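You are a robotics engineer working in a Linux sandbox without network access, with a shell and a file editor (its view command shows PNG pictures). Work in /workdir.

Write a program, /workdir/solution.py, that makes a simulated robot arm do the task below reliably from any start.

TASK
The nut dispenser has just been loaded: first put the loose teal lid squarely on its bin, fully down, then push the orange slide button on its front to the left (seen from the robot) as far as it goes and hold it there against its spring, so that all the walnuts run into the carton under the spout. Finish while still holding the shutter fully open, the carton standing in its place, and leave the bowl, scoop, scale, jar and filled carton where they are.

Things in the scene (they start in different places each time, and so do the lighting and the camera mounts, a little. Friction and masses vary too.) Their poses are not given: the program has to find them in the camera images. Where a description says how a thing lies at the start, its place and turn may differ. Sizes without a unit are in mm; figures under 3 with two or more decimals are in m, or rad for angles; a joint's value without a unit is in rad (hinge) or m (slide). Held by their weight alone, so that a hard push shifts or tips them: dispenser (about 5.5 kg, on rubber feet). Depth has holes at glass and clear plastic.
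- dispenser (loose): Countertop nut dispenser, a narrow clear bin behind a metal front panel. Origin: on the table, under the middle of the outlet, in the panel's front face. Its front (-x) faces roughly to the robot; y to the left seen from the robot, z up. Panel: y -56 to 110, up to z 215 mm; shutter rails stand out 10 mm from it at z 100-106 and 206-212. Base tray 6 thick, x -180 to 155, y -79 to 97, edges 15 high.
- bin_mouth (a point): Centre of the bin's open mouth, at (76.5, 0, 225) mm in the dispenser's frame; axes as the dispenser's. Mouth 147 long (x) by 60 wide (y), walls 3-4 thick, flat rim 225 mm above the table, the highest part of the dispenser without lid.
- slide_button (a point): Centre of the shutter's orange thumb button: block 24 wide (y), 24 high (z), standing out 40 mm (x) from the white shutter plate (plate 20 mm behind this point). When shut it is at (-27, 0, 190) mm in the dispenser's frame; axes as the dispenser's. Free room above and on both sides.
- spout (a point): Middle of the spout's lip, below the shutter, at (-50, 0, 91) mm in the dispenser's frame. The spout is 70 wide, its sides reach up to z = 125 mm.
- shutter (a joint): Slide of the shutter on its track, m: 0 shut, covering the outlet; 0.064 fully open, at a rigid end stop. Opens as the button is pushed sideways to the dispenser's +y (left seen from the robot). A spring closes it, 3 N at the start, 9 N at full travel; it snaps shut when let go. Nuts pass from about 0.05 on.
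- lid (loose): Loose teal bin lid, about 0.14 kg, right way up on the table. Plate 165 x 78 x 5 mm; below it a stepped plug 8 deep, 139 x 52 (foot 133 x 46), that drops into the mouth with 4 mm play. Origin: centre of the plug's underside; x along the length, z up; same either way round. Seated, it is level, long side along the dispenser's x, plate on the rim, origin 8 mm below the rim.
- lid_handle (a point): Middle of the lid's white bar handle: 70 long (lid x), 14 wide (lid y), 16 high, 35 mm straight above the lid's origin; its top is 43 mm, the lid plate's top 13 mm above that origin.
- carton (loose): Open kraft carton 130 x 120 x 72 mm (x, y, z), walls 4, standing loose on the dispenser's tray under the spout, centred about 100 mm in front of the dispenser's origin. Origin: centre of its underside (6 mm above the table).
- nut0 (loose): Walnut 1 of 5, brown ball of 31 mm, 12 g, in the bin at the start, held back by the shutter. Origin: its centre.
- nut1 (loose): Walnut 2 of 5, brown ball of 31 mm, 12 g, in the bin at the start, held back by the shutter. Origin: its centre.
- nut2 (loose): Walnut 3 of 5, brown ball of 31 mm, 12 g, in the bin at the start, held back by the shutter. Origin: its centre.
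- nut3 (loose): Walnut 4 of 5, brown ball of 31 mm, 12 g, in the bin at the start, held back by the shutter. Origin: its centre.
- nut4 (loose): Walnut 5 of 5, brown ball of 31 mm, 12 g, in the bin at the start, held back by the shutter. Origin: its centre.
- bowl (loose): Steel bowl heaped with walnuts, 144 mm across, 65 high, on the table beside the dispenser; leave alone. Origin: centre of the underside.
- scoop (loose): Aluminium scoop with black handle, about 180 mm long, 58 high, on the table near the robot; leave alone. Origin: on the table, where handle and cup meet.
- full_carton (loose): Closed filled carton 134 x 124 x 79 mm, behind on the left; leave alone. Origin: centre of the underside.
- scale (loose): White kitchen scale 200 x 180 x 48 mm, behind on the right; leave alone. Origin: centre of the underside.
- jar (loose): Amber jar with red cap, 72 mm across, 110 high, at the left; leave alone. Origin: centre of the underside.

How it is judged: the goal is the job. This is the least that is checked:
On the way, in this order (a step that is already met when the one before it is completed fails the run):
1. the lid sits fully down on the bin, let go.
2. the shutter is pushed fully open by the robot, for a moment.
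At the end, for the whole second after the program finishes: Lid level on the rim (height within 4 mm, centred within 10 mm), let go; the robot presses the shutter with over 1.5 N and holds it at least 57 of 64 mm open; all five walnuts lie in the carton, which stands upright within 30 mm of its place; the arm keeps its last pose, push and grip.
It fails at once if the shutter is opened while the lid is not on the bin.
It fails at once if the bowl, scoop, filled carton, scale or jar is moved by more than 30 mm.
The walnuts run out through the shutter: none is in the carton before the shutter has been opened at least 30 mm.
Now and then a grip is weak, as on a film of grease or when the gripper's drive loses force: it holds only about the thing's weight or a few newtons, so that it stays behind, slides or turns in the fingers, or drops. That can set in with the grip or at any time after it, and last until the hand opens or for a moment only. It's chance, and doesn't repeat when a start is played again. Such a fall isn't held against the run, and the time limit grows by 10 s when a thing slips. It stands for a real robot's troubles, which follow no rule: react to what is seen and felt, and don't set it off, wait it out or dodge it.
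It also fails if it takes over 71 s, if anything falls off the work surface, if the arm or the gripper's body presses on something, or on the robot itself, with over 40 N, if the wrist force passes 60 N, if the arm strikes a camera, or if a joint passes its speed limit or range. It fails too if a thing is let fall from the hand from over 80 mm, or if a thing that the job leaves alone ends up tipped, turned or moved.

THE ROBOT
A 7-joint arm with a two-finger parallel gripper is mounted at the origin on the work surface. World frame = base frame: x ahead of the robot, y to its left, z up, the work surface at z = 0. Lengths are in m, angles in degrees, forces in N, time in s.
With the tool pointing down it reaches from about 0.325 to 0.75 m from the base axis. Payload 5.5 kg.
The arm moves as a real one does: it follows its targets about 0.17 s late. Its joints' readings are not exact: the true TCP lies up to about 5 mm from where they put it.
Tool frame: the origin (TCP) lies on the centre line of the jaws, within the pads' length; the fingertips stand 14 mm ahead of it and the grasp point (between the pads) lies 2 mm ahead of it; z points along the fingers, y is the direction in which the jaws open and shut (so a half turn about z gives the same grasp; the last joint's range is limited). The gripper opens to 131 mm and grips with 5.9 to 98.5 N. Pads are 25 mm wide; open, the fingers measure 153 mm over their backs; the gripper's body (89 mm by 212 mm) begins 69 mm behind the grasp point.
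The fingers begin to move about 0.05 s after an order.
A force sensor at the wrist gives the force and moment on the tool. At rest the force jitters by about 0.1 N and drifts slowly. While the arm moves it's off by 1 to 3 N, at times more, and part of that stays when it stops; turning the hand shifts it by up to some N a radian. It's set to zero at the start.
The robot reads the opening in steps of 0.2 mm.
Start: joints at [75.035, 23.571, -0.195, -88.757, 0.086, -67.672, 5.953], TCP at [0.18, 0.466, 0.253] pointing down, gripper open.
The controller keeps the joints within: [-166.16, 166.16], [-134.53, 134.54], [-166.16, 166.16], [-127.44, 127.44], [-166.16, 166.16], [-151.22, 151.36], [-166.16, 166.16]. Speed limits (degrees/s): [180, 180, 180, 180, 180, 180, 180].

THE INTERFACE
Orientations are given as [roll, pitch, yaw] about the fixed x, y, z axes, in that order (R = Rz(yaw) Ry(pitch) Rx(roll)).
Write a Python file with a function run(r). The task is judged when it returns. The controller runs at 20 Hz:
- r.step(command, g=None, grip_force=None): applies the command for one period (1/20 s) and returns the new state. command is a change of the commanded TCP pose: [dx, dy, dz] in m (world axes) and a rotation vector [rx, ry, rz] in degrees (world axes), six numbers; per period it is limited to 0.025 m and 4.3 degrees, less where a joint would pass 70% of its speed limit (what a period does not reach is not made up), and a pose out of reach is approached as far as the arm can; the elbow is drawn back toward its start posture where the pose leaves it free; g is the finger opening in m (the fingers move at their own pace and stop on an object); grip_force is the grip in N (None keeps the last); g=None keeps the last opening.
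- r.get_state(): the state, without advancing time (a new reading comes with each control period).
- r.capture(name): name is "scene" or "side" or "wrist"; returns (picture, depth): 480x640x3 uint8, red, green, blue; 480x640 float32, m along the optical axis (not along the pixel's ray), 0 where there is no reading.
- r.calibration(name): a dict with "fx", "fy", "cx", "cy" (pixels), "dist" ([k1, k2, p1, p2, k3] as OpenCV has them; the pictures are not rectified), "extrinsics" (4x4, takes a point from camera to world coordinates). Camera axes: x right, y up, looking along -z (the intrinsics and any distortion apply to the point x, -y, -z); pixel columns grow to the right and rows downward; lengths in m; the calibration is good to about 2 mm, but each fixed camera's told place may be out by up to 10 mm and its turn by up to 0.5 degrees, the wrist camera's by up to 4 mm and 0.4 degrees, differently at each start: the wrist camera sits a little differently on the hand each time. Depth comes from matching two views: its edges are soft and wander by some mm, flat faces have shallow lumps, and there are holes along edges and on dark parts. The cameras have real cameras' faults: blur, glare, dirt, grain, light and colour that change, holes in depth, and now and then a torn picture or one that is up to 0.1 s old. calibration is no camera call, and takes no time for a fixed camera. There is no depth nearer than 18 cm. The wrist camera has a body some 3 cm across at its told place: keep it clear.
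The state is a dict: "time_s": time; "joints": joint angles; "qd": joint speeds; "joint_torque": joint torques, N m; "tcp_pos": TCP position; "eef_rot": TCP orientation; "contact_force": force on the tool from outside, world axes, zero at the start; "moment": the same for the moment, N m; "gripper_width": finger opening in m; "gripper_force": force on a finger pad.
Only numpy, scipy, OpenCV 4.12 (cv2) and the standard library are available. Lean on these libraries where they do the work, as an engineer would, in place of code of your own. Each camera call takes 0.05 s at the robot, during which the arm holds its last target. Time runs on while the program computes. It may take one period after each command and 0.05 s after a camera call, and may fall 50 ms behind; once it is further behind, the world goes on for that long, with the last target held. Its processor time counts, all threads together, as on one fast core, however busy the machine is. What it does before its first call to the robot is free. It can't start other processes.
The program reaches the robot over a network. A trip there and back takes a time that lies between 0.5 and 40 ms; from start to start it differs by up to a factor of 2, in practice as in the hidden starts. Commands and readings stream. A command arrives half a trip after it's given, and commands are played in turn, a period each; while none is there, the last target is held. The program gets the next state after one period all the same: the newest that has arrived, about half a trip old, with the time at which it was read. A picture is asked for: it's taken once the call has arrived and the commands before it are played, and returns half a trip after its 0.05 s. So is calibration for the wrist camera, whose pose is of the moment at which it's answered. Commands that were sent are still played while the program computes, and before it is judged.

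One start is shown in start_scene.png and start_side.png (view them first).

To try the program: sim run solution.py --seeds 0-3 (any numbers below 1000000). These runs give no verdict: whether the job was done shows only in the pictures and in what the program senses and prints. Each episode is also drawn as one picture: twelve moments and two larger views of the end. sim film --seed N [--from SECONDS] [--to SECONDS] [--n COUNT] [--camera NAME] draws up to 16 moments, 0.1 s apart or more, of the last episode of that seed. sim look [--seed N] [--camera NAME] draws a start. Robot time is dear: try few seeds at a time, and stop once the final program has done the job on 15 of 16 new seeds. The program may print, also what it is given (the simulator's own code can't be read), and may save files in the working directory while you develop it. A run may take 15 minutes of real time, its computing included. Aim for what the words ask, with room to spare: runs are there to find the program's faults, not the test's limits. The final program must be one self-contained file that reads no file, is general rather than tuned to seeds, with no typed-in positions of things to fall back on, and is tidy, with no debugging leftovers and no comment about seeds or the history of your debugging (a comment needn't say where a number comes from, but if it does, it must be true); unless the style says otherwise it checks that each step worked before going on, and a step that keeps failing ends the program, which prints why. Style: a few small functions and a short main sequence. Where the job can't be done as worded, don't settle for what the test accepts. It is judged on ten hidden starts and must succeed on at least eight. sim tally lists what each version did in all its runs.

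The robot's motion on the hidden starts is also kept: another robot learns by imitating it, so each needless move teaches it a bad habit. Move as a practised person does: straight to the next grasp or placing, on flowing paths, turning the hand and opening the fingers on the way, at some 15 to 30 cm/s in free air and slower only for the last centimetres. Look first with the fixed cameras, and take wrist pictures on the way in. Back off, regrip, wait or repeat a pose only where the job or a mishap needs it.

View /workdir/start_scene.png

View /workdir/start_side.png

```bash
cd /workdir; ls -la; sim --help; sim run --help; sim look --help; nproc; python3 -c "import matplotlib; print('mpl')"
```

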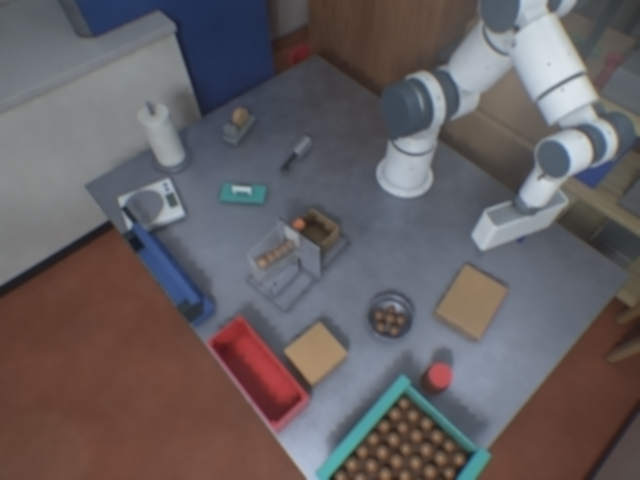

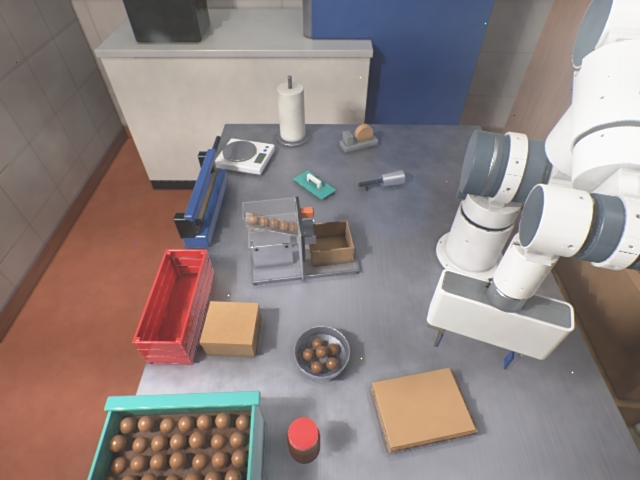

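```text
total 624
drwxr-xr-x  3 agent agent   4096 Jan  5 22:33 .
drwxr-xr-x 23 root  root    4096 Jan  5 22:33 ..
drwxr-xr-x  2 agent agent   4096 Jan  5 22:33 pics
-rw-r--r--  1 agent agent 307506 Jan  1  1970 start_scene.png
-rw-r--r--  1 agent agent 314696 Jan  1  1970 start_side.png
usage: sim [-h] {run,look,film,tally} ...

positional arguments:
  {run,look,film,tally}

options:
  -h, --help            show this help message and exit
usage: sim run [-h] [--seeds SEEDS] [--film] program

positional arguments:
  program

options:
  -h, --help     show this help message and exit
  --seeds SEEDS
  --film
usage: sim look [-h] [--seed SEED] [--camera CAMERA]

options:
  -h, --help       show this help message and exit
  --seed SEED
  --camera CAMERA
4
Traceback (most recent call last):
  File "<string>", line 1, in <module>
    import matplotlib; print('mpl')
    ^^^^^^^^^^^^^^^^^
ModuleNotFoundError: No module named 'matplotlib'
```

```bash
cd /workdir; mkdir -p d; cat > grab.py <<'E'
import pickle, time, numpy as np
def run(r):
    out={}
    for n in ("scene","side","wrist"):
        out[n]=(r.capture(n), r.calibration(n))
    s=r.get_state(); out['state']=s
    np.set_printoptions(precision=4,suppress=True)
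    print(s)
    for n in ("scene","side","wrist"): print(n,out[n][1])
    f='/workdir/d/g_%d.pkl'%(time.time()*1000)
    pickle.dump(out,open(f,'wb')); print(f)
E
sim run grab.py --seeds 0-3; ls d pics
```

```text
seed 0: ran (1.5 s)
  peaks (forces smoothed over 0.04 s; joint_speed as a share of its limit): {'wrist_N': 0.13, 'joint_speed': 0.0}
  printed:
    {'time_s': 0.2, 'joints': array([ 75.0341,  23.5731,  -0.1247, -89.1431,   0.1562, -67.6706,
             5.9533]), 'qd': array([-0.0759, -0.0262, -0.0731,  0.0111, -0.0327, -0.0095,  0.0047]), 'joint_torque': array([ -0.0291, -83.3173,  -4.8455,  21.9515,  -1.8728,  -0.013 ,
            -0.0119]), 'tcp_pos': array([0.1784, 0.4635, 0.2502]), 'eef_rot': array([-179.9464,    0.3945,   68.9066]), 'contact_force': array([-0.1444, -0.0516, -0.1985]), 'moment': array([-0.0021, -0.011 , -0.0048]), 'gripper_force': 0.0, 'gripper_width': 0.131076}
    scene {'fx': 422.91999999999996, 'fy': 422.91999999999996, 'cx': 319.5, 'cy': 239.5, 'dist': array([-0.05,  0.06,  0.  ,  0.  ,  0.  ]), 'extrinsics': array([[-0.7406, -0.5739,  0.3494,  0.9342],
           [ 0.6719, -0.6396,  0.3735,  0.5497],
           [ 0.0091,  0.5114,  0.8593,  1.2727],
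           [ 0.    ,  0.    ,  0.    ,  1.    ]])}
    side {'fx': 391.42, 'fy': 390.97, 'cx': 319.06, 'cy': 238.53, 'dist': array([-0.0547,  0.0615,  0.0004,  0.0008, -0.0205]), 'extrinsics': array([[-0.9991,  0.0321, -0.0284,  0.4551],
           [-0.0429, -0.7398,  0.6715,  0.8377],
           [ 0.0005,  0.6721,  0.7405,  1.0021],
           [ 0.    ,  0.    ,  0.    ,  1.    ]])}
    wrist {'fx': 433.4266666666666, 'fy': 434.56, 'cx': 319.5, 'cy': 239.5, 'dist': array([-0.0454,  0.055 ,  0.    ,  0.    ,  0.    ]), 'extrinsics': array([[ 0.9332,  0.3458,  0.0978,  0.2148],
           [-0.3593,  0.899 ,  0.2503,  0.5357],
           [-0.0014, -0.2687,  0.9632,  0.4179],
           [ 0.    ,  0.    ,  0.    ,  1.    ]])}
    /workdir/d/g_1799188440489.pkl
seed 1: ran (1.52 s)
  peaks (forces smoothed over 0.04 s; joint_speed as a share of its limit): {'wrist_N': 0.13, 'joint_speed': 0.0}
  printed:
    {'time_s': 0.2083, 'joints': array([ 75.0343,  23.5725,  -0.1256, -89.143 ,   0.1554, -67.6708,
             5.9529]), 'qd': array([-0.0676,  0.0162, -0.028 ,  0.0564, -0.0367, -0.0842, -0.0172]), 'joint_torque': array([ -0.0261, -83.2692,  -4.835 ,  21.944 ,  -1.8707,  -0.0272,
             0.0426]), 'tcp_pos': array([0.1784, 0.4635, 0.2502]), 'eef_rot': array([-179.9475,    0.3939,   68.9068]), 'contact_force': array([ 0.0097, -0.0347, -0.0631]), 'moment': array([-0.0054, -0.0068,  0.003 ]), 'gripper_force': 0.0, 'gripper_width': 0.131076}
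    scene {'fx': 422.91999999999996, 'fy': 422.91999999999996, 'cx': 319.5, 'cy': 239.5, 'dist': array([-0.05,  0.06,  0.  ,  0.  ,  0.  ]), 'extrinsics': array([[-0.769 , -0.5571,  0.3135,  0.9201],
           [ 0.6392, -0.6619,  0.3916,  0.5716],
           [-0.0106,  0.5016,  0.8651,  1.2694],
           [ 0.    ,  0.    ,  0.    ,  1.    ]])}
    side {'fx': 391.42, 'fy': 390.97, 'cx': 319.06, 'cy': 238.53, 'dist': array([-0.0547,  0.0615,  0.0004,  0.0008, -0.0205]), 'extrinsics': array([[-1.    ,  0.0001,  0.0001,  0.4717],
           [-0.    , -0.7352,  0.6779,  0.8347],
           [ 0.0001,  0.6779,  0.7352,  0.9984],
           [ 0.    ,  0.    ,  0.    ,  1.    ]])}
    wrist {'fx': 433.4266666666666, 'fy': 434.56, 'cx': 319.5, 'cy': 239.5, 'dist': array([-0.0454,  0.055 ,  0.    ,  0.    ,  0.    ]), 'extrinsics': array([[ 0.9332,  0.3458,  0.0978,  0.2148],
           [-0.3594,  0.899 ,  0.2503,  0.5357],
           [-0.0014, -0.2687,  0.9632,  0.4179],
           [ 0.    ,  0.    ,  0.    ,  1.    ]])}
    /workdir/d/g_1799188440533.pkl
seed 2: ran (1.52 s)
  peaks (forces smoothed over 0.04 s; joint_speed as a share of its limit): {'wrist_N': 0.13, 'joint_speed': 0.0}
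  printed:
    {'time_s': 0.2167, 'joints': array([ 75.0334,  23.5724,  -0.1255, -89.1438,   0.1556, -67.6708,
             5.9529]), 'qd': array([-0.0348,  0.0135, -0.0592,  0.0027, -0.0554, -0.0209,  0.026 ]), 'joint_torque': array([ -0.0193, -83.3049,  -4.8646,  21.9426,  -1.8809,  -0.0096,
            -0.0281]), 'tcp_pos': array([0.1784, 0.4635, 0.2502]), 'eef_rot': array([-179.9473,    0.3947,   68.906 ]), 'contact_force': array([0.0521, 0.0815, 0.1191]), 'moment': array([-0.0064, -0.0028,  0.0036]), 'gripper_force': 0.0, 'gripper_width': 0.131076}
    scene {'fx': 422.91999999999996, 'fy': 422.91999999999996, 'cx': 319.5, 'cy': 239.5, 'dist': array([-0.05,  0.06,  0.  ,  0.  ,  0.  ]), 'extrinsics': array([[-0.782 , -0.5321,  0.3246,  0.9054],
           [ 0.6231, -0.6786,  0.3888,  0.5791],
           [ 0.0134,  0.5063,  0.8622,  1.2633],
           [ 0.    ,  0.    ,  0.    ,  1.    ]])}
    side {'fx': 391.42, 'fy': 390.97, 'cx': 319.06, 'cy': 238.53, 'dist': array([-0.0547,  0.0615,  0.0004,  0.0008, -0.0205]), 'extrinsics': array([[-0.9985,  0.045 , -0.0296,  0.4578],
           [-0.0532, -0.7364,  0.6744,  0.848 ],
           [ 0.0085,  0.675 ,  0.7377,  1.0073],
           [ 0.    ,  0.    ,  0.    ,  1.    ]])}
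    wrist {'fx': 433.4266666666666, 'fy': 434.56, 'cx': 319.5, 'cy': 239.5, 'dist': array([-0.0454,  0.055 ,  0.    ,  0.    ,  0.    ]), 'extrinsics': array([[ 0.9332,  0.3458,  0.0978,  0.2149],
           [-0.3594,  0.899 ,  0.2503,  0.5356],
           [-0.0014, -0.2687,  0.9632,  0.4179],
           [ 0.    ,  0.    ,  0.    ,  1.    ]])}
    /workdir/d/g_1799188440529.pkl
seed 3: ran (1.52 s)
  peaks (forces smoothed over 0.04 s; joint_speed as a share of its limit): {'wrist_N': 0.13, 'joint_speed': 0.0}
  printed:
    {'time_s': 0.2167, 'joints': array([ 75.0336,  23.5722,  -0.1246, -89.1434,   0.1554, -67.6703,
             5.9533]), 'qd': array([-0.0426, -0.0341, -0.0369, -0.    , -0.0107, -0.0287,  0.0139]), 'joint_torque': array([ -0.0229, -83.2984,  -4.8735,  21.9252,  -1.8758,  -0.0509,
            -0.0043]), 'tcp_pos': array([0.1784, 0.4635, 0.2502]), 'eef_rot': array([-179.947 ,    0.3935,   68.9067]), 'contact_force': array([0.1454, 0.0555, 0.1031]), 'moment': array([ 0.0106, -0.0187, -0.0087]), 'gripper_force': 0.0, 'gripper_width': 0.131076}
    scene {'fx': 422.91999999999996, 'fy': 422.91999999999996, 'cx': 319.5, 'cy': 239.5, 'dist': array([-0.05,  0.06,  0.  ,  0.  ,  0.  ]), 'extrinsics': array([[-0.7764, -0.5375,  0.329 ,  0.9237],
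           [ 0.6302, -0.6586,  0.4112,  0.5798],
           [-0.0043,  0.5266,  0.8501,  1.2643],
           [ 0.    ,  0.    ,  0.    ,  1.    ]])}
    side {'fx': 391.42, 'fy': 390.97, 'cx': 319.06, 'cy': 238.53, 'dist': array([-0.0547,  0.0615,  0.0004,  0.0008, -0.0205]), 'extrinsics': array([[-0.9998,  0.0172, -0.0064,  0.4724],
           [-0.017 , -0.7441,  0.6679,  0.852 ],
           [ 0.0067,  0.6679,  0.7442,  0.9968],
           [ 0.    ,  0.    ,  0.    ,  1.    ]])}
    wrist {'fx': 433.4266666666666, 'fy': 434.56, 'cx': 319.5, 'cy': 239.5, 'dist': array([-0.0454,  0.055 ,  0.    ,  0.    ,  0.    ]), 'extrinsics': array([[ 0.9332,  0.3458,  0.0978,  0.2149],
           [-0.3594,  0.899 ,  0.2503,  0.5357],
           [-0.0014, -0.2687,  0.9632,  0.4179],
           [ 0.    ,  0.    ,  0.    ,  1.    ]])}
    /workdir/d/g_1799188440568.pkl
4 run
d:
g_1799188440489.pkl
g_1799188440529.pkl
g_1799188440533.pkl
g_1799188440568.pkl

pics:
```

```bash
cd /workdir; mv d/g_*489.pkl d/g0.pkl; mv d/g_*533.pkl d/g1.pkl; mv d/g_*529.pkl d/g2.pkl; mv d/g_*568.pkl d/g3.pkl
cat > u.py <<'E'
import pickle, numpy as np, cv2
np.set_printoptions(precision=4,suppress=True,linewidth=160)
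def cloud(depth,c):
    K=np.array([[c['fx'],0,c['cx']],[0,c['fy'],c['cy']],[0,0,1]])
    u,v=np.meshgrid(np.arange(640.),np.arange(480.))
    n=cv2.undistortPoints(np.stack([u,v],-1).reshape(-1,1,2),K,np.array(c['dist'])).reshape(480,640,2)
    P=np.stack([n[...,0]*depth,-n[...,1]*depth,-depth],-1)
    T=c['extrinsics']; return P@T[:3,:3].T+T[:3,3]
def hmap(P,depth,lo=-0.02,hi=0.26):
    h=cv2.applyColorMap(np.clip((P[...,2]-lo)/(hi-lo)*255,0,255).astype(np.uint8),cv2.COLORMAP_TURBO); h[depth==0]=0; return h
E
cat > v.py <<'E'
from u import *
rows=[];full=[]
for i in range(4):
    o=pickle.load(open(f'd/g{i}.pkl','rb')); row=[]
    for n,(x,y) in (('scene',(190,150)),('side',(210,130))):
        (im,d),c=o[n]; P=cloud(d,c)
        for a in (im[...,::-1],hmap(P,d)): row.append(cv2.resize(a[y:y+180,x:x+200],None,fx=2.4,fy=2.4,interpolation=cv2.INTER_CUBIC))
    rows.append(np.hstack(row)); full.append(np.hstack([o[n][0][0][...,::-1] for n in ('scene','side','wrist')]))
cv2.imwrite('a.png',np.vstack(rows));cv2.imwrite('b.png',np.vstack(full))
E
python3 v.py
```

View /workdir/a.png

View /workdir/b.png

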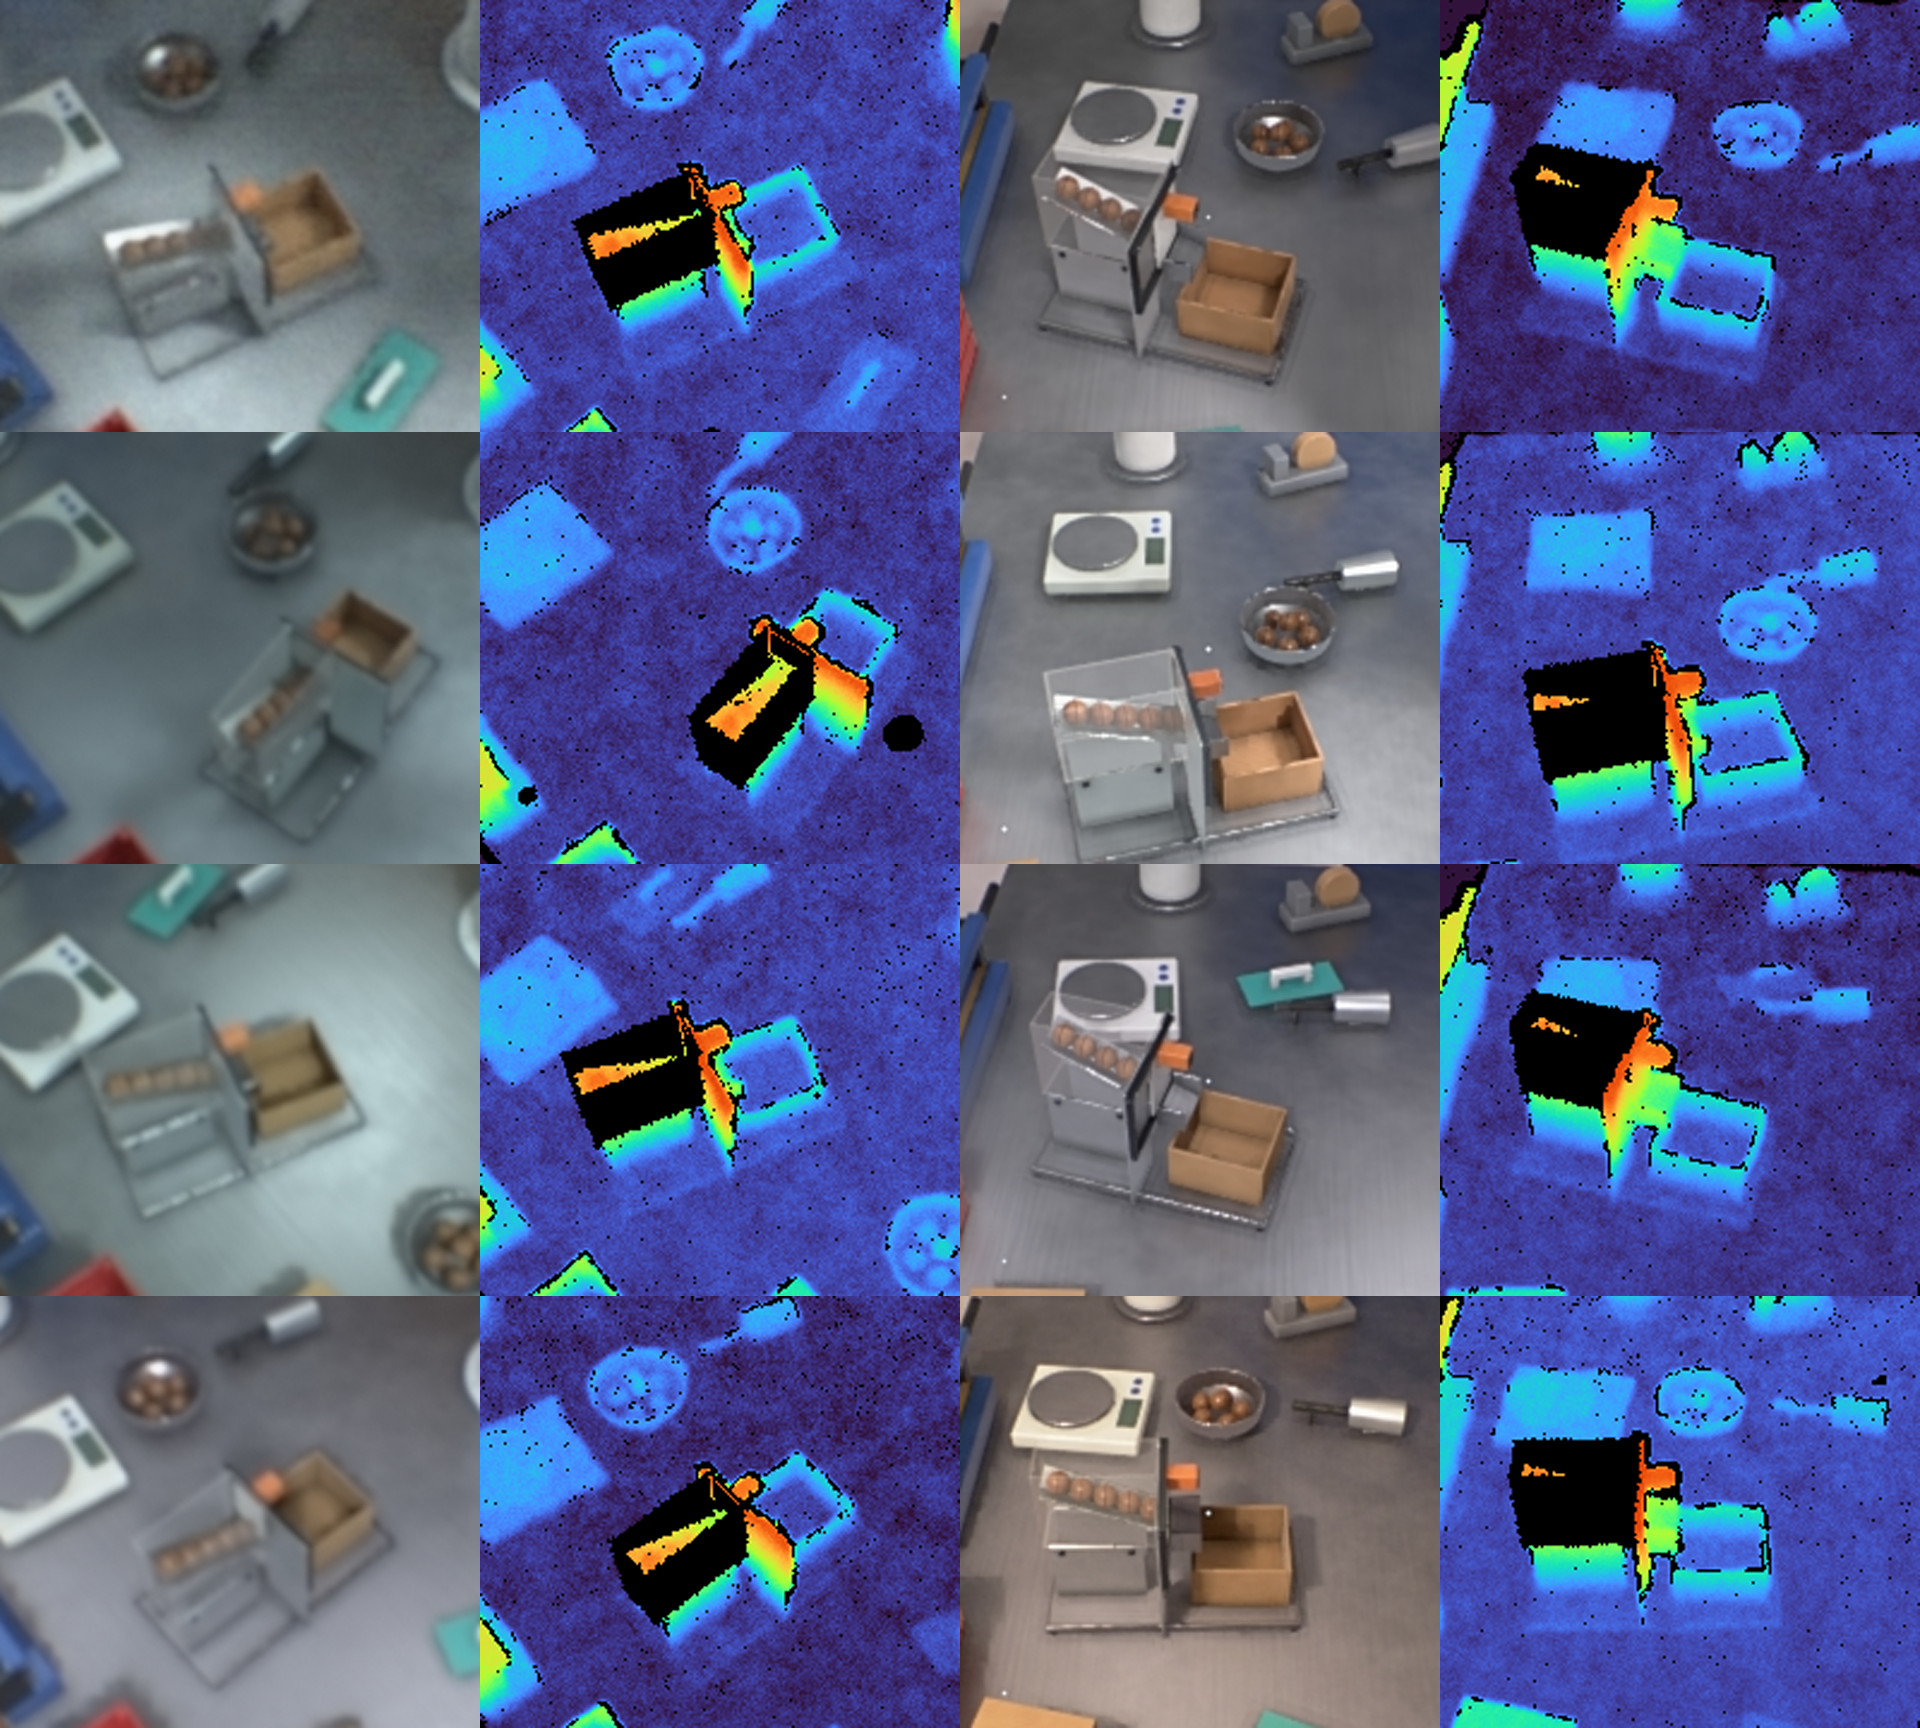

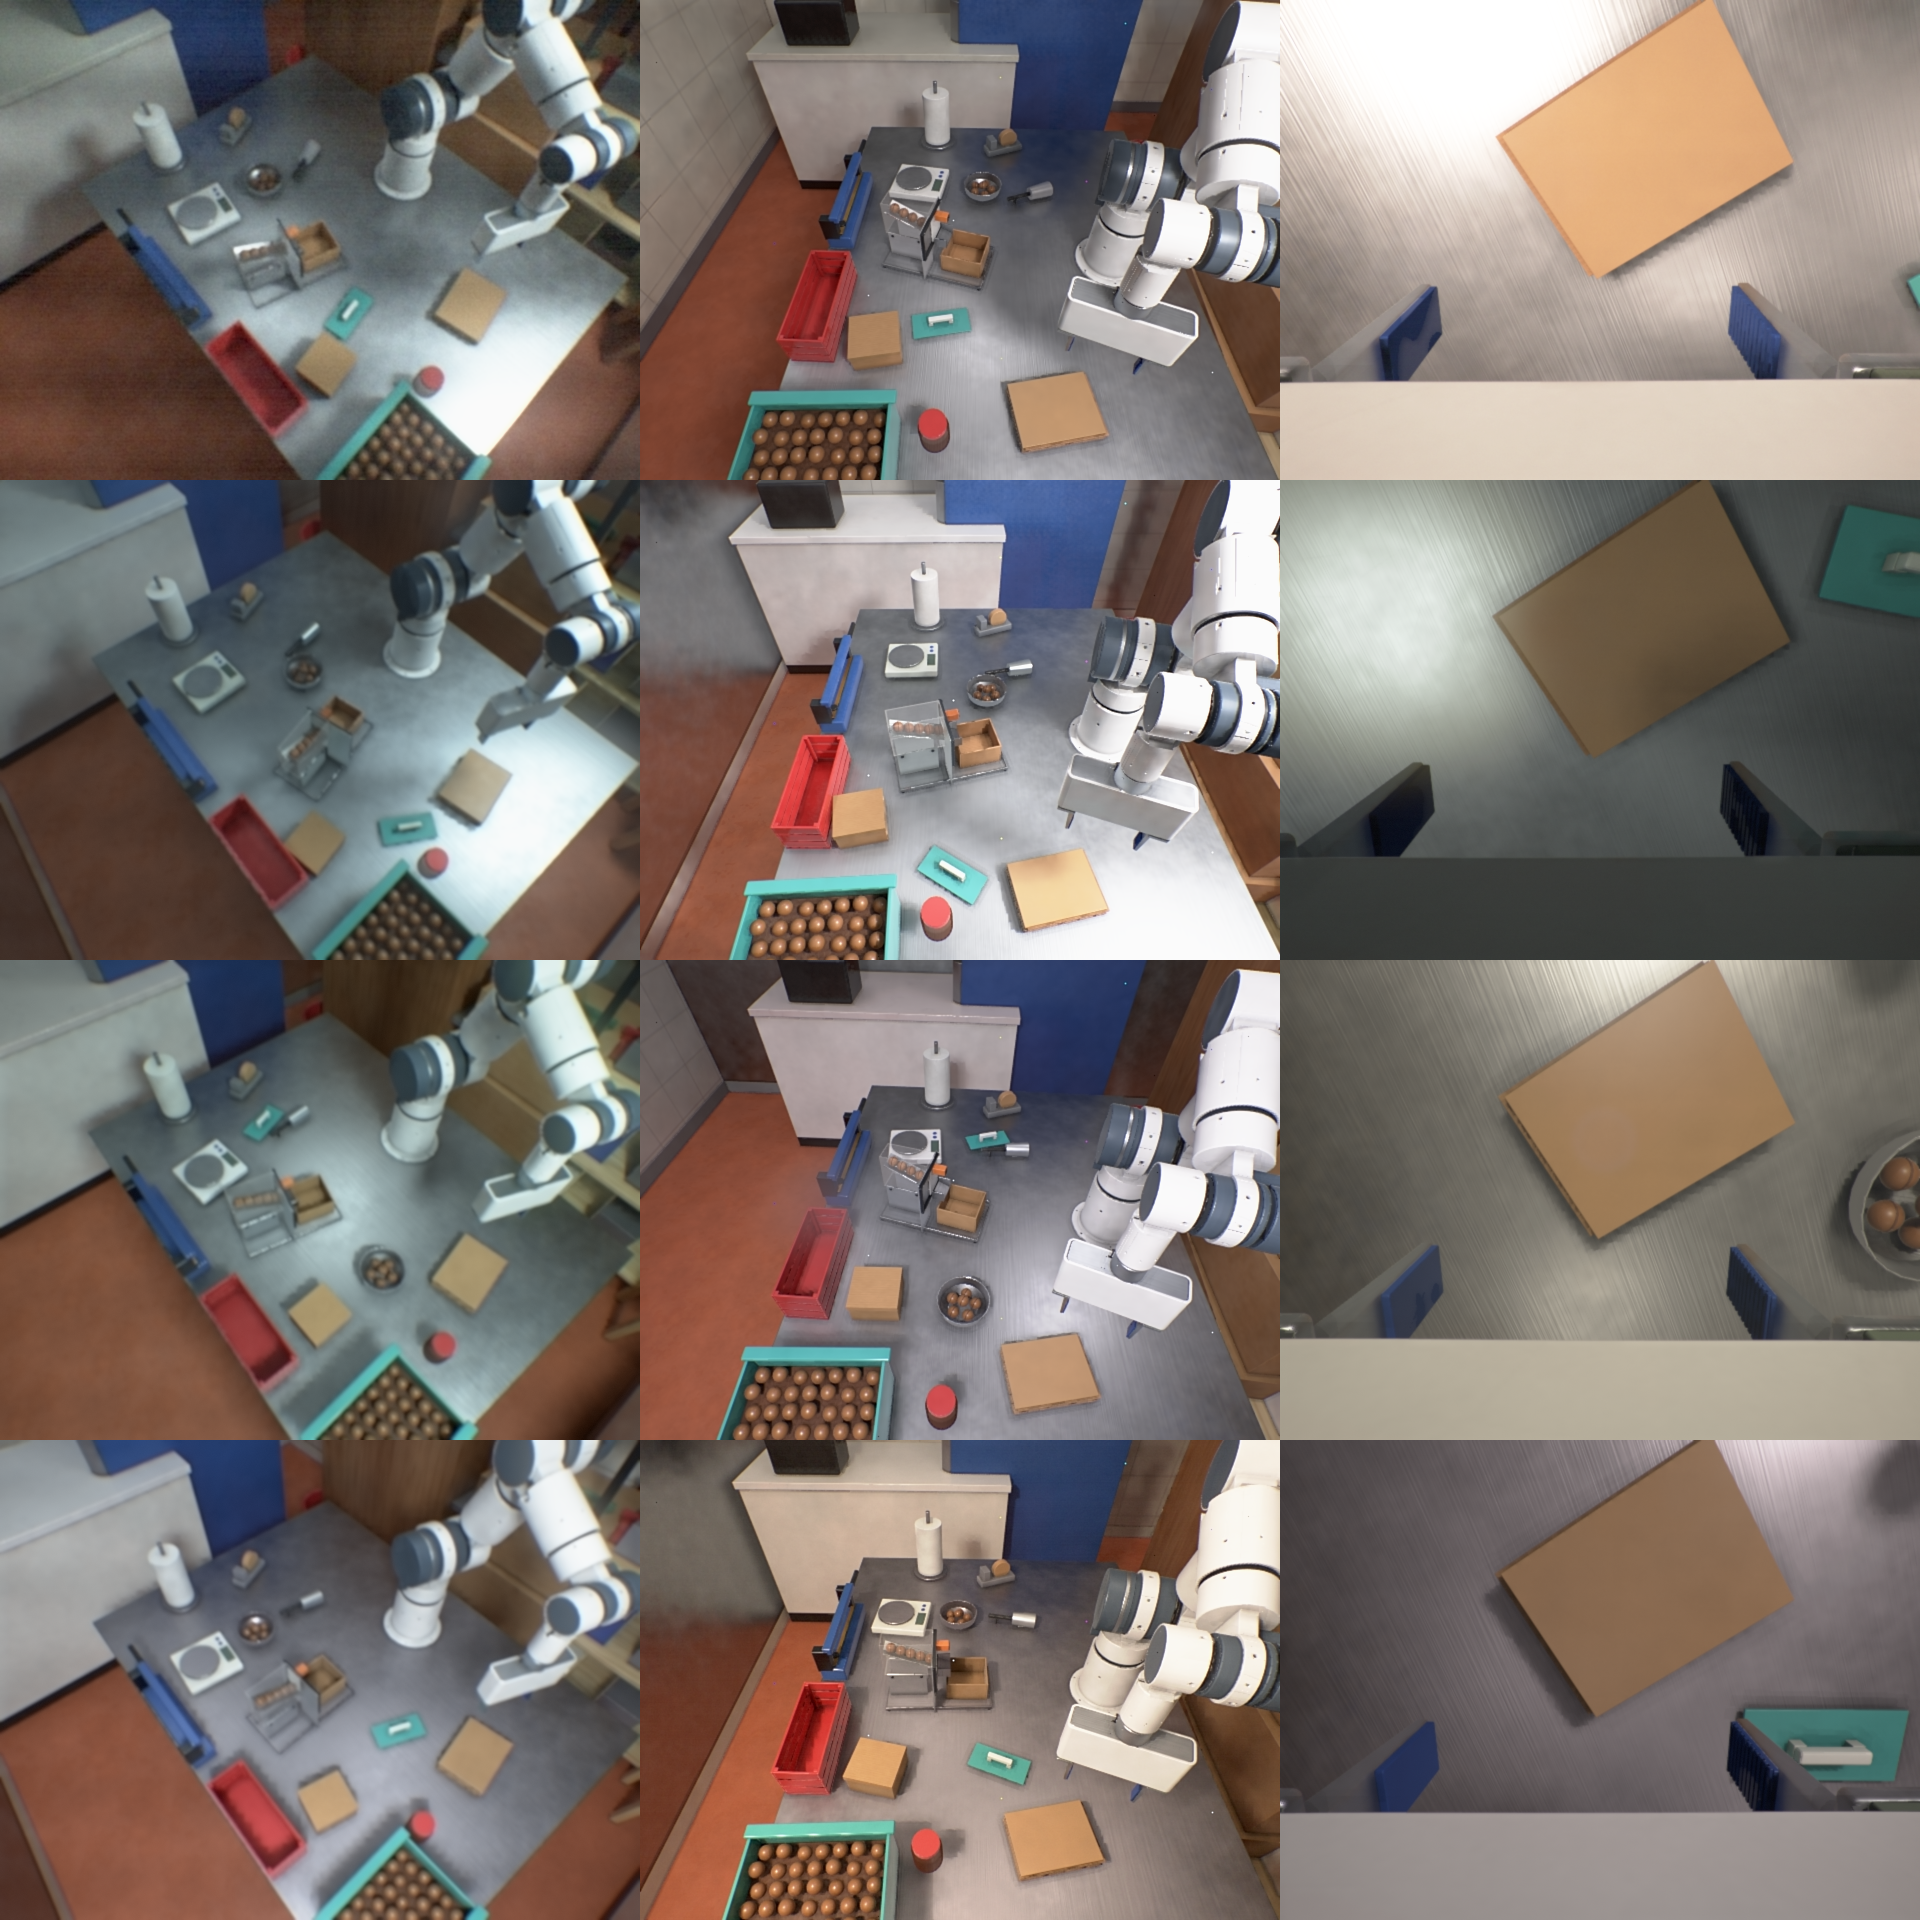

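```bash
cd /workdir; cat > v.py <<'E'
from u import *
rows=[]
for n in ('scene','side'):
  row=[]
  for i in range(4):
    o=pickle.load(open(f'd/g{i}.pkl','rb'))
    (im,d),c=o[n]; P=cloud(d,c); hsv=cv2.cvtColor(im,cv2.COLOR_RGB2HSV)
    ws=(d>0)&(P[...,0]>.25)&(P[...,0]<.85)&(abs(P[...,1])<.5)
    m=ws&(P[...,2]>.16)&(P[...,2]<.225)&(hsv[...,0]<20)&(hsv[...,1]>110)
    k,l,st,ce=cv2.connectedComponentsWithStats(m.astype(np.uint8))
    print(n,i,'table',np.median(P[ws&(abs(P[...,2])<.02)][:,2]),np.std(P[ws&(abs(P[...,2])<.02)][:,2]))
    for j in range(1,k):
        if st[j,4]>4: print('   o',st[j,4],np.median(P[l==j],0),np.median(hsv[l==j],0))
    m=ws&(P[...,2]<.04)&(abs(hsv[...,0]-86.)<12)&(hsv[...,1]>80)
    k,l,st,ce=cv2.connectedComponentsWithStats(m.astype(np.uint8))
    for j in range(1,k):
        if st[j,4]>50: print('   t',st[j,4],np.mean(P[l==j],0),np.median(hsv[l==j],0))
    img=np.zeros((480,480,3),np.uint8); m=ws&(P[...,2]>.05); Q=P[m]; col=hmap(P,d)[m]
    for j in np.argsort(Q[:,2]): cv2.circle(img,(int(240-Q[j,1]*1000),int(800-Q[j,0]*1000)),1,col[j].tolist(),-1)
    row.append(img)
  rows.append(np.hstack(row))
cv2.imwrite('a.png',np.vstack(rows))
E
python3 v.py
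```

View /workdir/a.png

```text
scene 0 table -0.00020119617409197765 0.0055517572917669995
   o 37 [0.5379 0.0096 0.1976] [ 12. 119. 190.]
   t 1056 [0.5345 0.2633 0.0111] [ 89. 109. 151.]
scene 1 table -0.004108239662746538 0.005825420816585341
   o 29 [0.4949 0.08   0.1944] [ 12. 117. 118.]
   t 1062 [0.516  0.4539 0.0084] [ 90. 104. 142.]
scene 2 table 0.0009142012186601489 0.005357485782612778
   o 31 [ 0.5422 -0.0045  0.1991] [ 13. 116. 189.]
   t 696 [ 0.3922 -0.3824  0.0068] [ 89. 115. 130.]
scene 3 table -0.00863263926318747 0.00637752711056431
   o 48 [ 0.526  -0.0033  0.1911] [ 10.  124.5 196.5]
   t 857 [0.362  0.2864 0.0017] [ 90. 107. 170.]
side 0 table -0.009092275019373153 0.006425989536960125
   o 113 [0.5452 0.0108 0.1873] [ 11. 164. 183.]
   t 1047 [0.5351 0.2664 0.0029] [ 88. 115. 154.]
side 1 table -0.00025382022393349857 0.005095425185526137
   o 102 [0.4915 0.0826 0.2006] [  9. 151. 203.]
   t 1454 [0.4951 0.4542 0.011 ] [ 89. 107. 214.]
side 2 table -0.003608856150021378 0.005742299129346508
   o 123 [ 0.5614 -0.0141  0.1923] [ 10. 154. 196.]
   t 474 [ 0.4048 -0.3902  0.0047] [ 91. 127. 136.]
side 3 table 0.0008986582066004001 0.005207832680845519
   o 105 [0.535  0.0069 0.2006] [ 10. 165. 214.]
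   t 1041 [0.3615 0.2918 0.0123] [ 82. 111. 174.]
```

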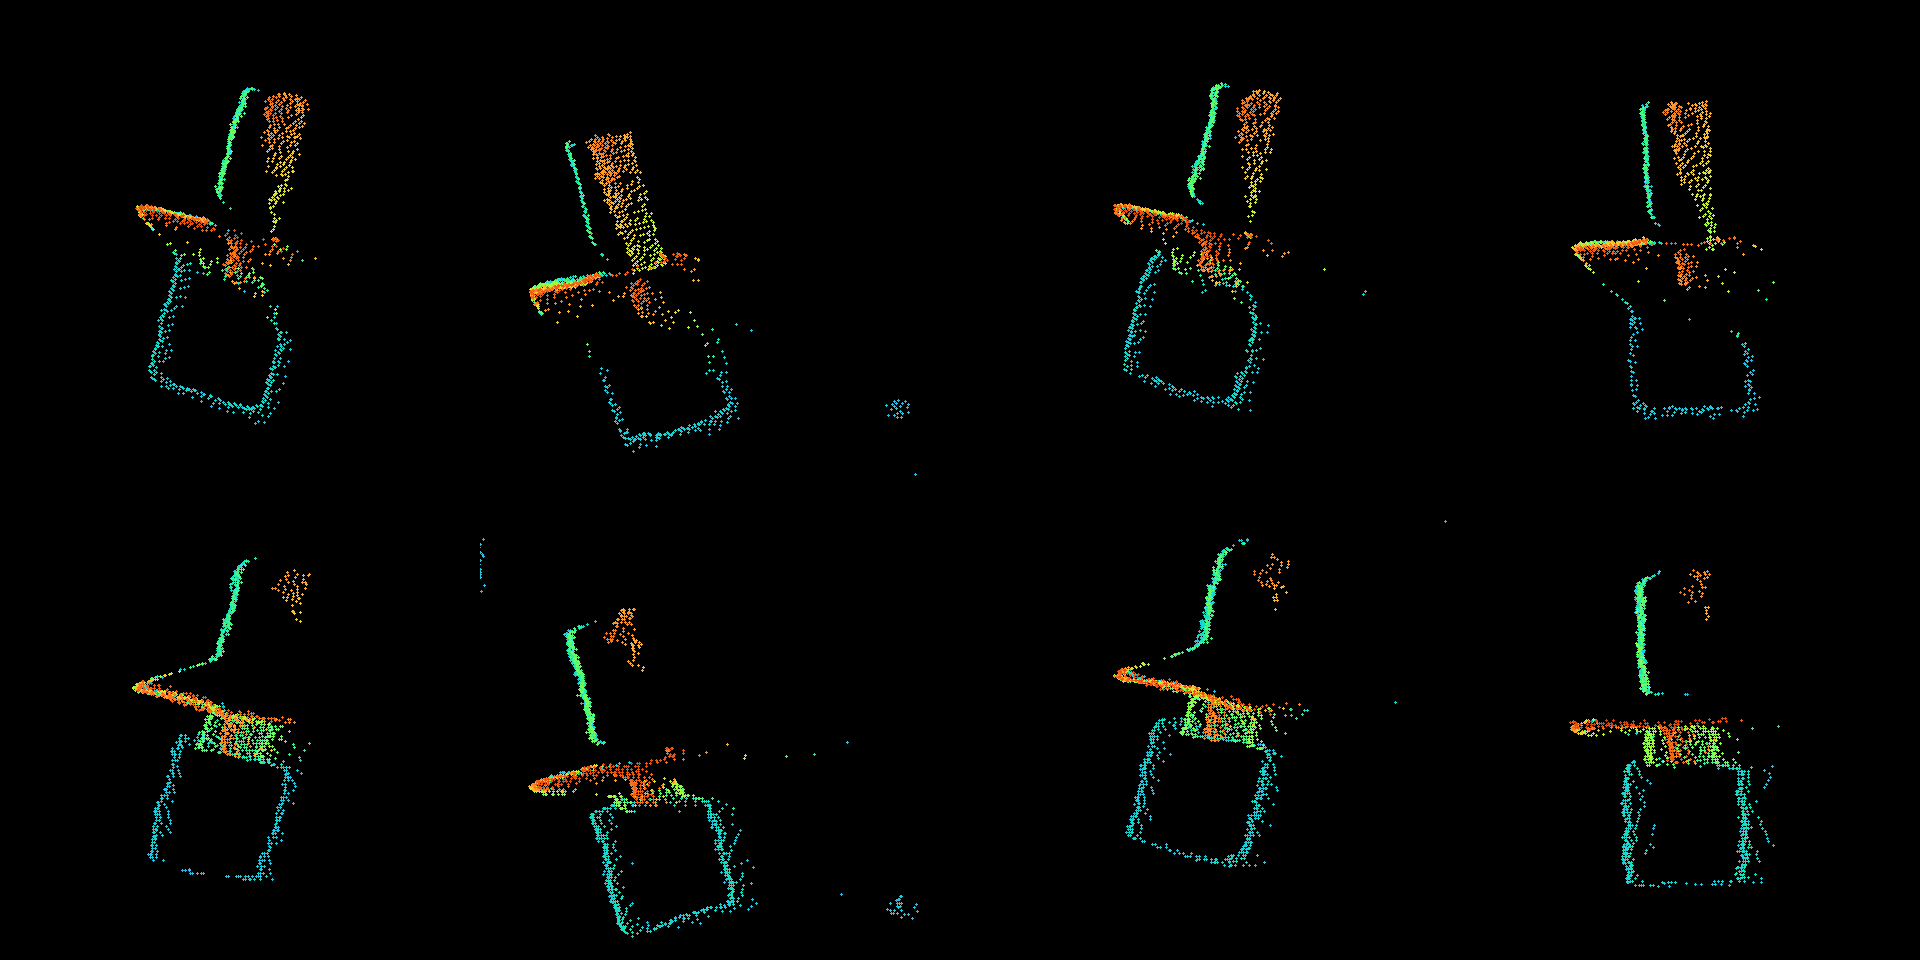

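```bash
cd /workdir; cat > ex.py <<'E'
import pickle, time, numpy as np, cv2
from scipy.spatial.transform import Rotation as Rot
np.set_printoptions(precision=4,suppress=True,linewidth=160)
class View:
    def __init__(s,im,d,c):
        s.im,s.d,s.c=im,d,c; s.T=np.array(c['extrinsics']); s.hsv=cv2.cvtColor(im,cv2.COLOR_RGB2HSV)
        s.K=np.array([[c['fx'],0,c['cx']],[0,c['fy'],c['cy']],[0,0,1]])
    def rays(s,m):
        v,u=np.nonzero(m)
        n=cv2.undistortPoints(np.c_[u,v].astype(float)[:,None],s.K,np.array(s.c['dist']))[:,0]
        return np.c_[n[:,0],-n[:,1],-np.ones(len(n))]@s.T[:3,:3].T
    def pts(s,m):
        m=m&(s.d>0); return s.T[:3,3]+s.rays(m)*s.d[m][:,None]
    def plane(s,m,z):
        r=s.rays(m); return s.T[:3,3]+r*((z-s.T[2,3])/r[:,2:])
def blobs(m,a):
    k,l,st,_=cv2.connectedComponentsWithStats(m.astype(np.uint8))
    return [l==j for j in range(1,k) if st[j,4]>=a]
def lid(v):
    for b in blobs(cv2.inRange(v.hsv,(72,70,30),(98,255,255)),150):
        P=v.plane(b,.013); (x,y),(a,c),t=cv2.minAreaRect(P[:,:2].astype(np.float32))
        if a<c: a,c,t=c,a,t+90
        if abs(a-.165)<.03 and abs(c-.078)<.025: print('lid',x,y,t,a,c); return np.array([x,y,t])
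def disp(v):
    for b in blobs(cv2.inRange(v.hsv,(4,135,90),(14,255,255))&(v.d>0),1)[:0]: pass
    m=(cv2.inRange(v.hsv,(3,110,60),(18,255,255))>0)&(v.d>0); P=v.pts(m)
    m[m]=(abs(P[:,2]-.195)<.03)&(P[:,0]>.3)&(P[:,0]<.75)&(abs(P[:,1])<.4)
    b=np.median(v.pts(max(blobs(m,8),key=np.sum)),0)
    P=v.pts(v.d>0); P=P[(np.linalg.norm(P[:,:2]-b[:2],axis=1)<.19)&(P[:,2]>.09)&(P[:,2]<.23)]
    def sc(t):
        Q=P@Rot.from_euler('z',t,degrees=True).as_matrix()
        return sum((np.convolve(np.bincount(((Q[:,k]+2)/.002).astype(int)),[1,2,1])**2).sum() for k in (0,1))
    t=max(np.arange(-44,45),key=sc); print('disp',b,t)
    return b[:2]+Rot.from_euler('z',t,degrees=True).apply([.027,-.004,0])[:2],t
def run(r):
    out={'log':[]}; s=r.get_state(); cmd=np.r_[s['tcp_pos'],s['eef_rot'][2]]
    def cap(n,key):
        im,d=r.capture(n); c=r.calibration(n); out[key]=((im,d),c,r.get_state()); return View(im,d,c)
    def step(p,g=None,f=None):
        nonlocal cmd
        d=p-cmd; cmd=p.copy(); s=r.step([*d[:3],0,0,d[3]],g,f); out['log'].append((cmd,s)); return s
    def go(p,g=None,w=8):
        p=np.array(p,float); a=cmd.copy(); n=int(max(np.linalg.norm(p[:3]-a[:3])/.2,abs(p[3]-a[3])/45,.5)*20)
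        for i in range(1,n+1): step(a+(p-a)*(1-np.cos(np.pi*i/n))/2,g)
        for i in range(w): s=step(p)
        if w: print('at',p,s['tcp_pos']-p[:3],s['eef_rot'],s['contact_force'],s['joints'])
    a=cap('scene','scene'); b=cap('side','side')
    L=lid(a); lid(b); D,t=disp(b)
    yaw=(L[2]-(69+t)/2+90)%180-90+(69+t)/2
    if L[1]<0: go([.4,.2,.32,40],.06,0); go([L[0],L[1],.3,yaw],w=0)
    go([L[0],L[1],.13,yaw],.06); L=lid(cap('wrist','lid')); yaw+=(L[2]-yaw+90)%180-90
    go([L[0],L[1],.036,yaw])
    for i in range(16): s=step(cmd,0,40); print(round(s['gripper_width'],4),round(s['gripper_force'],1),end='; ')
    cap('wrist','grasp')
    go([L[0],L[1],.3,yaw])
    R=Rot.from_euler('z',t,degrees=True); sg=np.sign(L[1])
    for k,(x,y,z) in enumerate([(.04,.11*sg,.30),(.05,.085*sg,.285),(.0765,0,.285),(.04,-.1*sg,.30)]):
        go([*(D+R.apply([x,y,0])[:2]),z,t]); cap('wrist','w%d'%k)
    pickle.dump(out,open('/workdir/d/e_%d.pkl'%round(L[1]*1000),'wb'))
E
sim run ex.py --seeds 1-2; ls d
```

```text
seed 1: stopped at 3.55 s: the force at the wrist passed 60 N (3.55 s, 0.07 s of it while the program computed)
  peaks (forces smoothed over 0.04 s; joint_speed as a share of its limit): {'wrist_N': 62.2, 'joint_speed': 0.59}
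  printed:
    lid 0.5070658326148987 0.46249693632125854 147.87000274658203 0.17198194563388824 0.08663501590490341
    lid 0.4920262098312378 0.4583064317703247 148.5248260498047 0.16443920135498047 0.08002190291881561
    disp [0.4915 0.0831 0.2007] 15
    at [  0.5071   0.4625   0.13   -32.13  ] [ 0.002   0.0035 -0.0001] [179.9139   0.0306 -32.1538] [-8.24    2.1264  0.1363] [ 47.3395  55.1649  -1.2762 -52.5639   1.113  -72.3714  78.4254]
    lid 0.6396497488021851 0.5685484409332275 136.35764694213867 0.1589224636554718 0.08850651234388351
seed 2: stopped at 0.13 s: the program stopped with an error, or used up its computing time (0.13 s)
  peaks (forces smoothed over 0.04 s; joint_speed as a share of its limit): {'wrist_N': 0.13, 'joint_speed': 0.0}
  printed:
    Traceback (most recent call last):
      File "/workdir/ex.py", line 49, in run
        yaw=(L[2]-(69+t)/2+90)%180-90+(69+t)/2
             ~^^^
    TypeError: 'NoneType' object is not subscriptable
    lid 0.4023280441761017 -0.38836294412612915 19.422163009643555 0.1724979430437088 0.09650853276252747
    disp [ 0.5613 -0.0138  0.1923] -15
seed 1 drawn, picture: /workdir/pics/film_6_1.png
2 run
g0.pkl
g1.pkl
g2.pkl
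g3.pkl
```

View /workdir/pics/film_6_1.png

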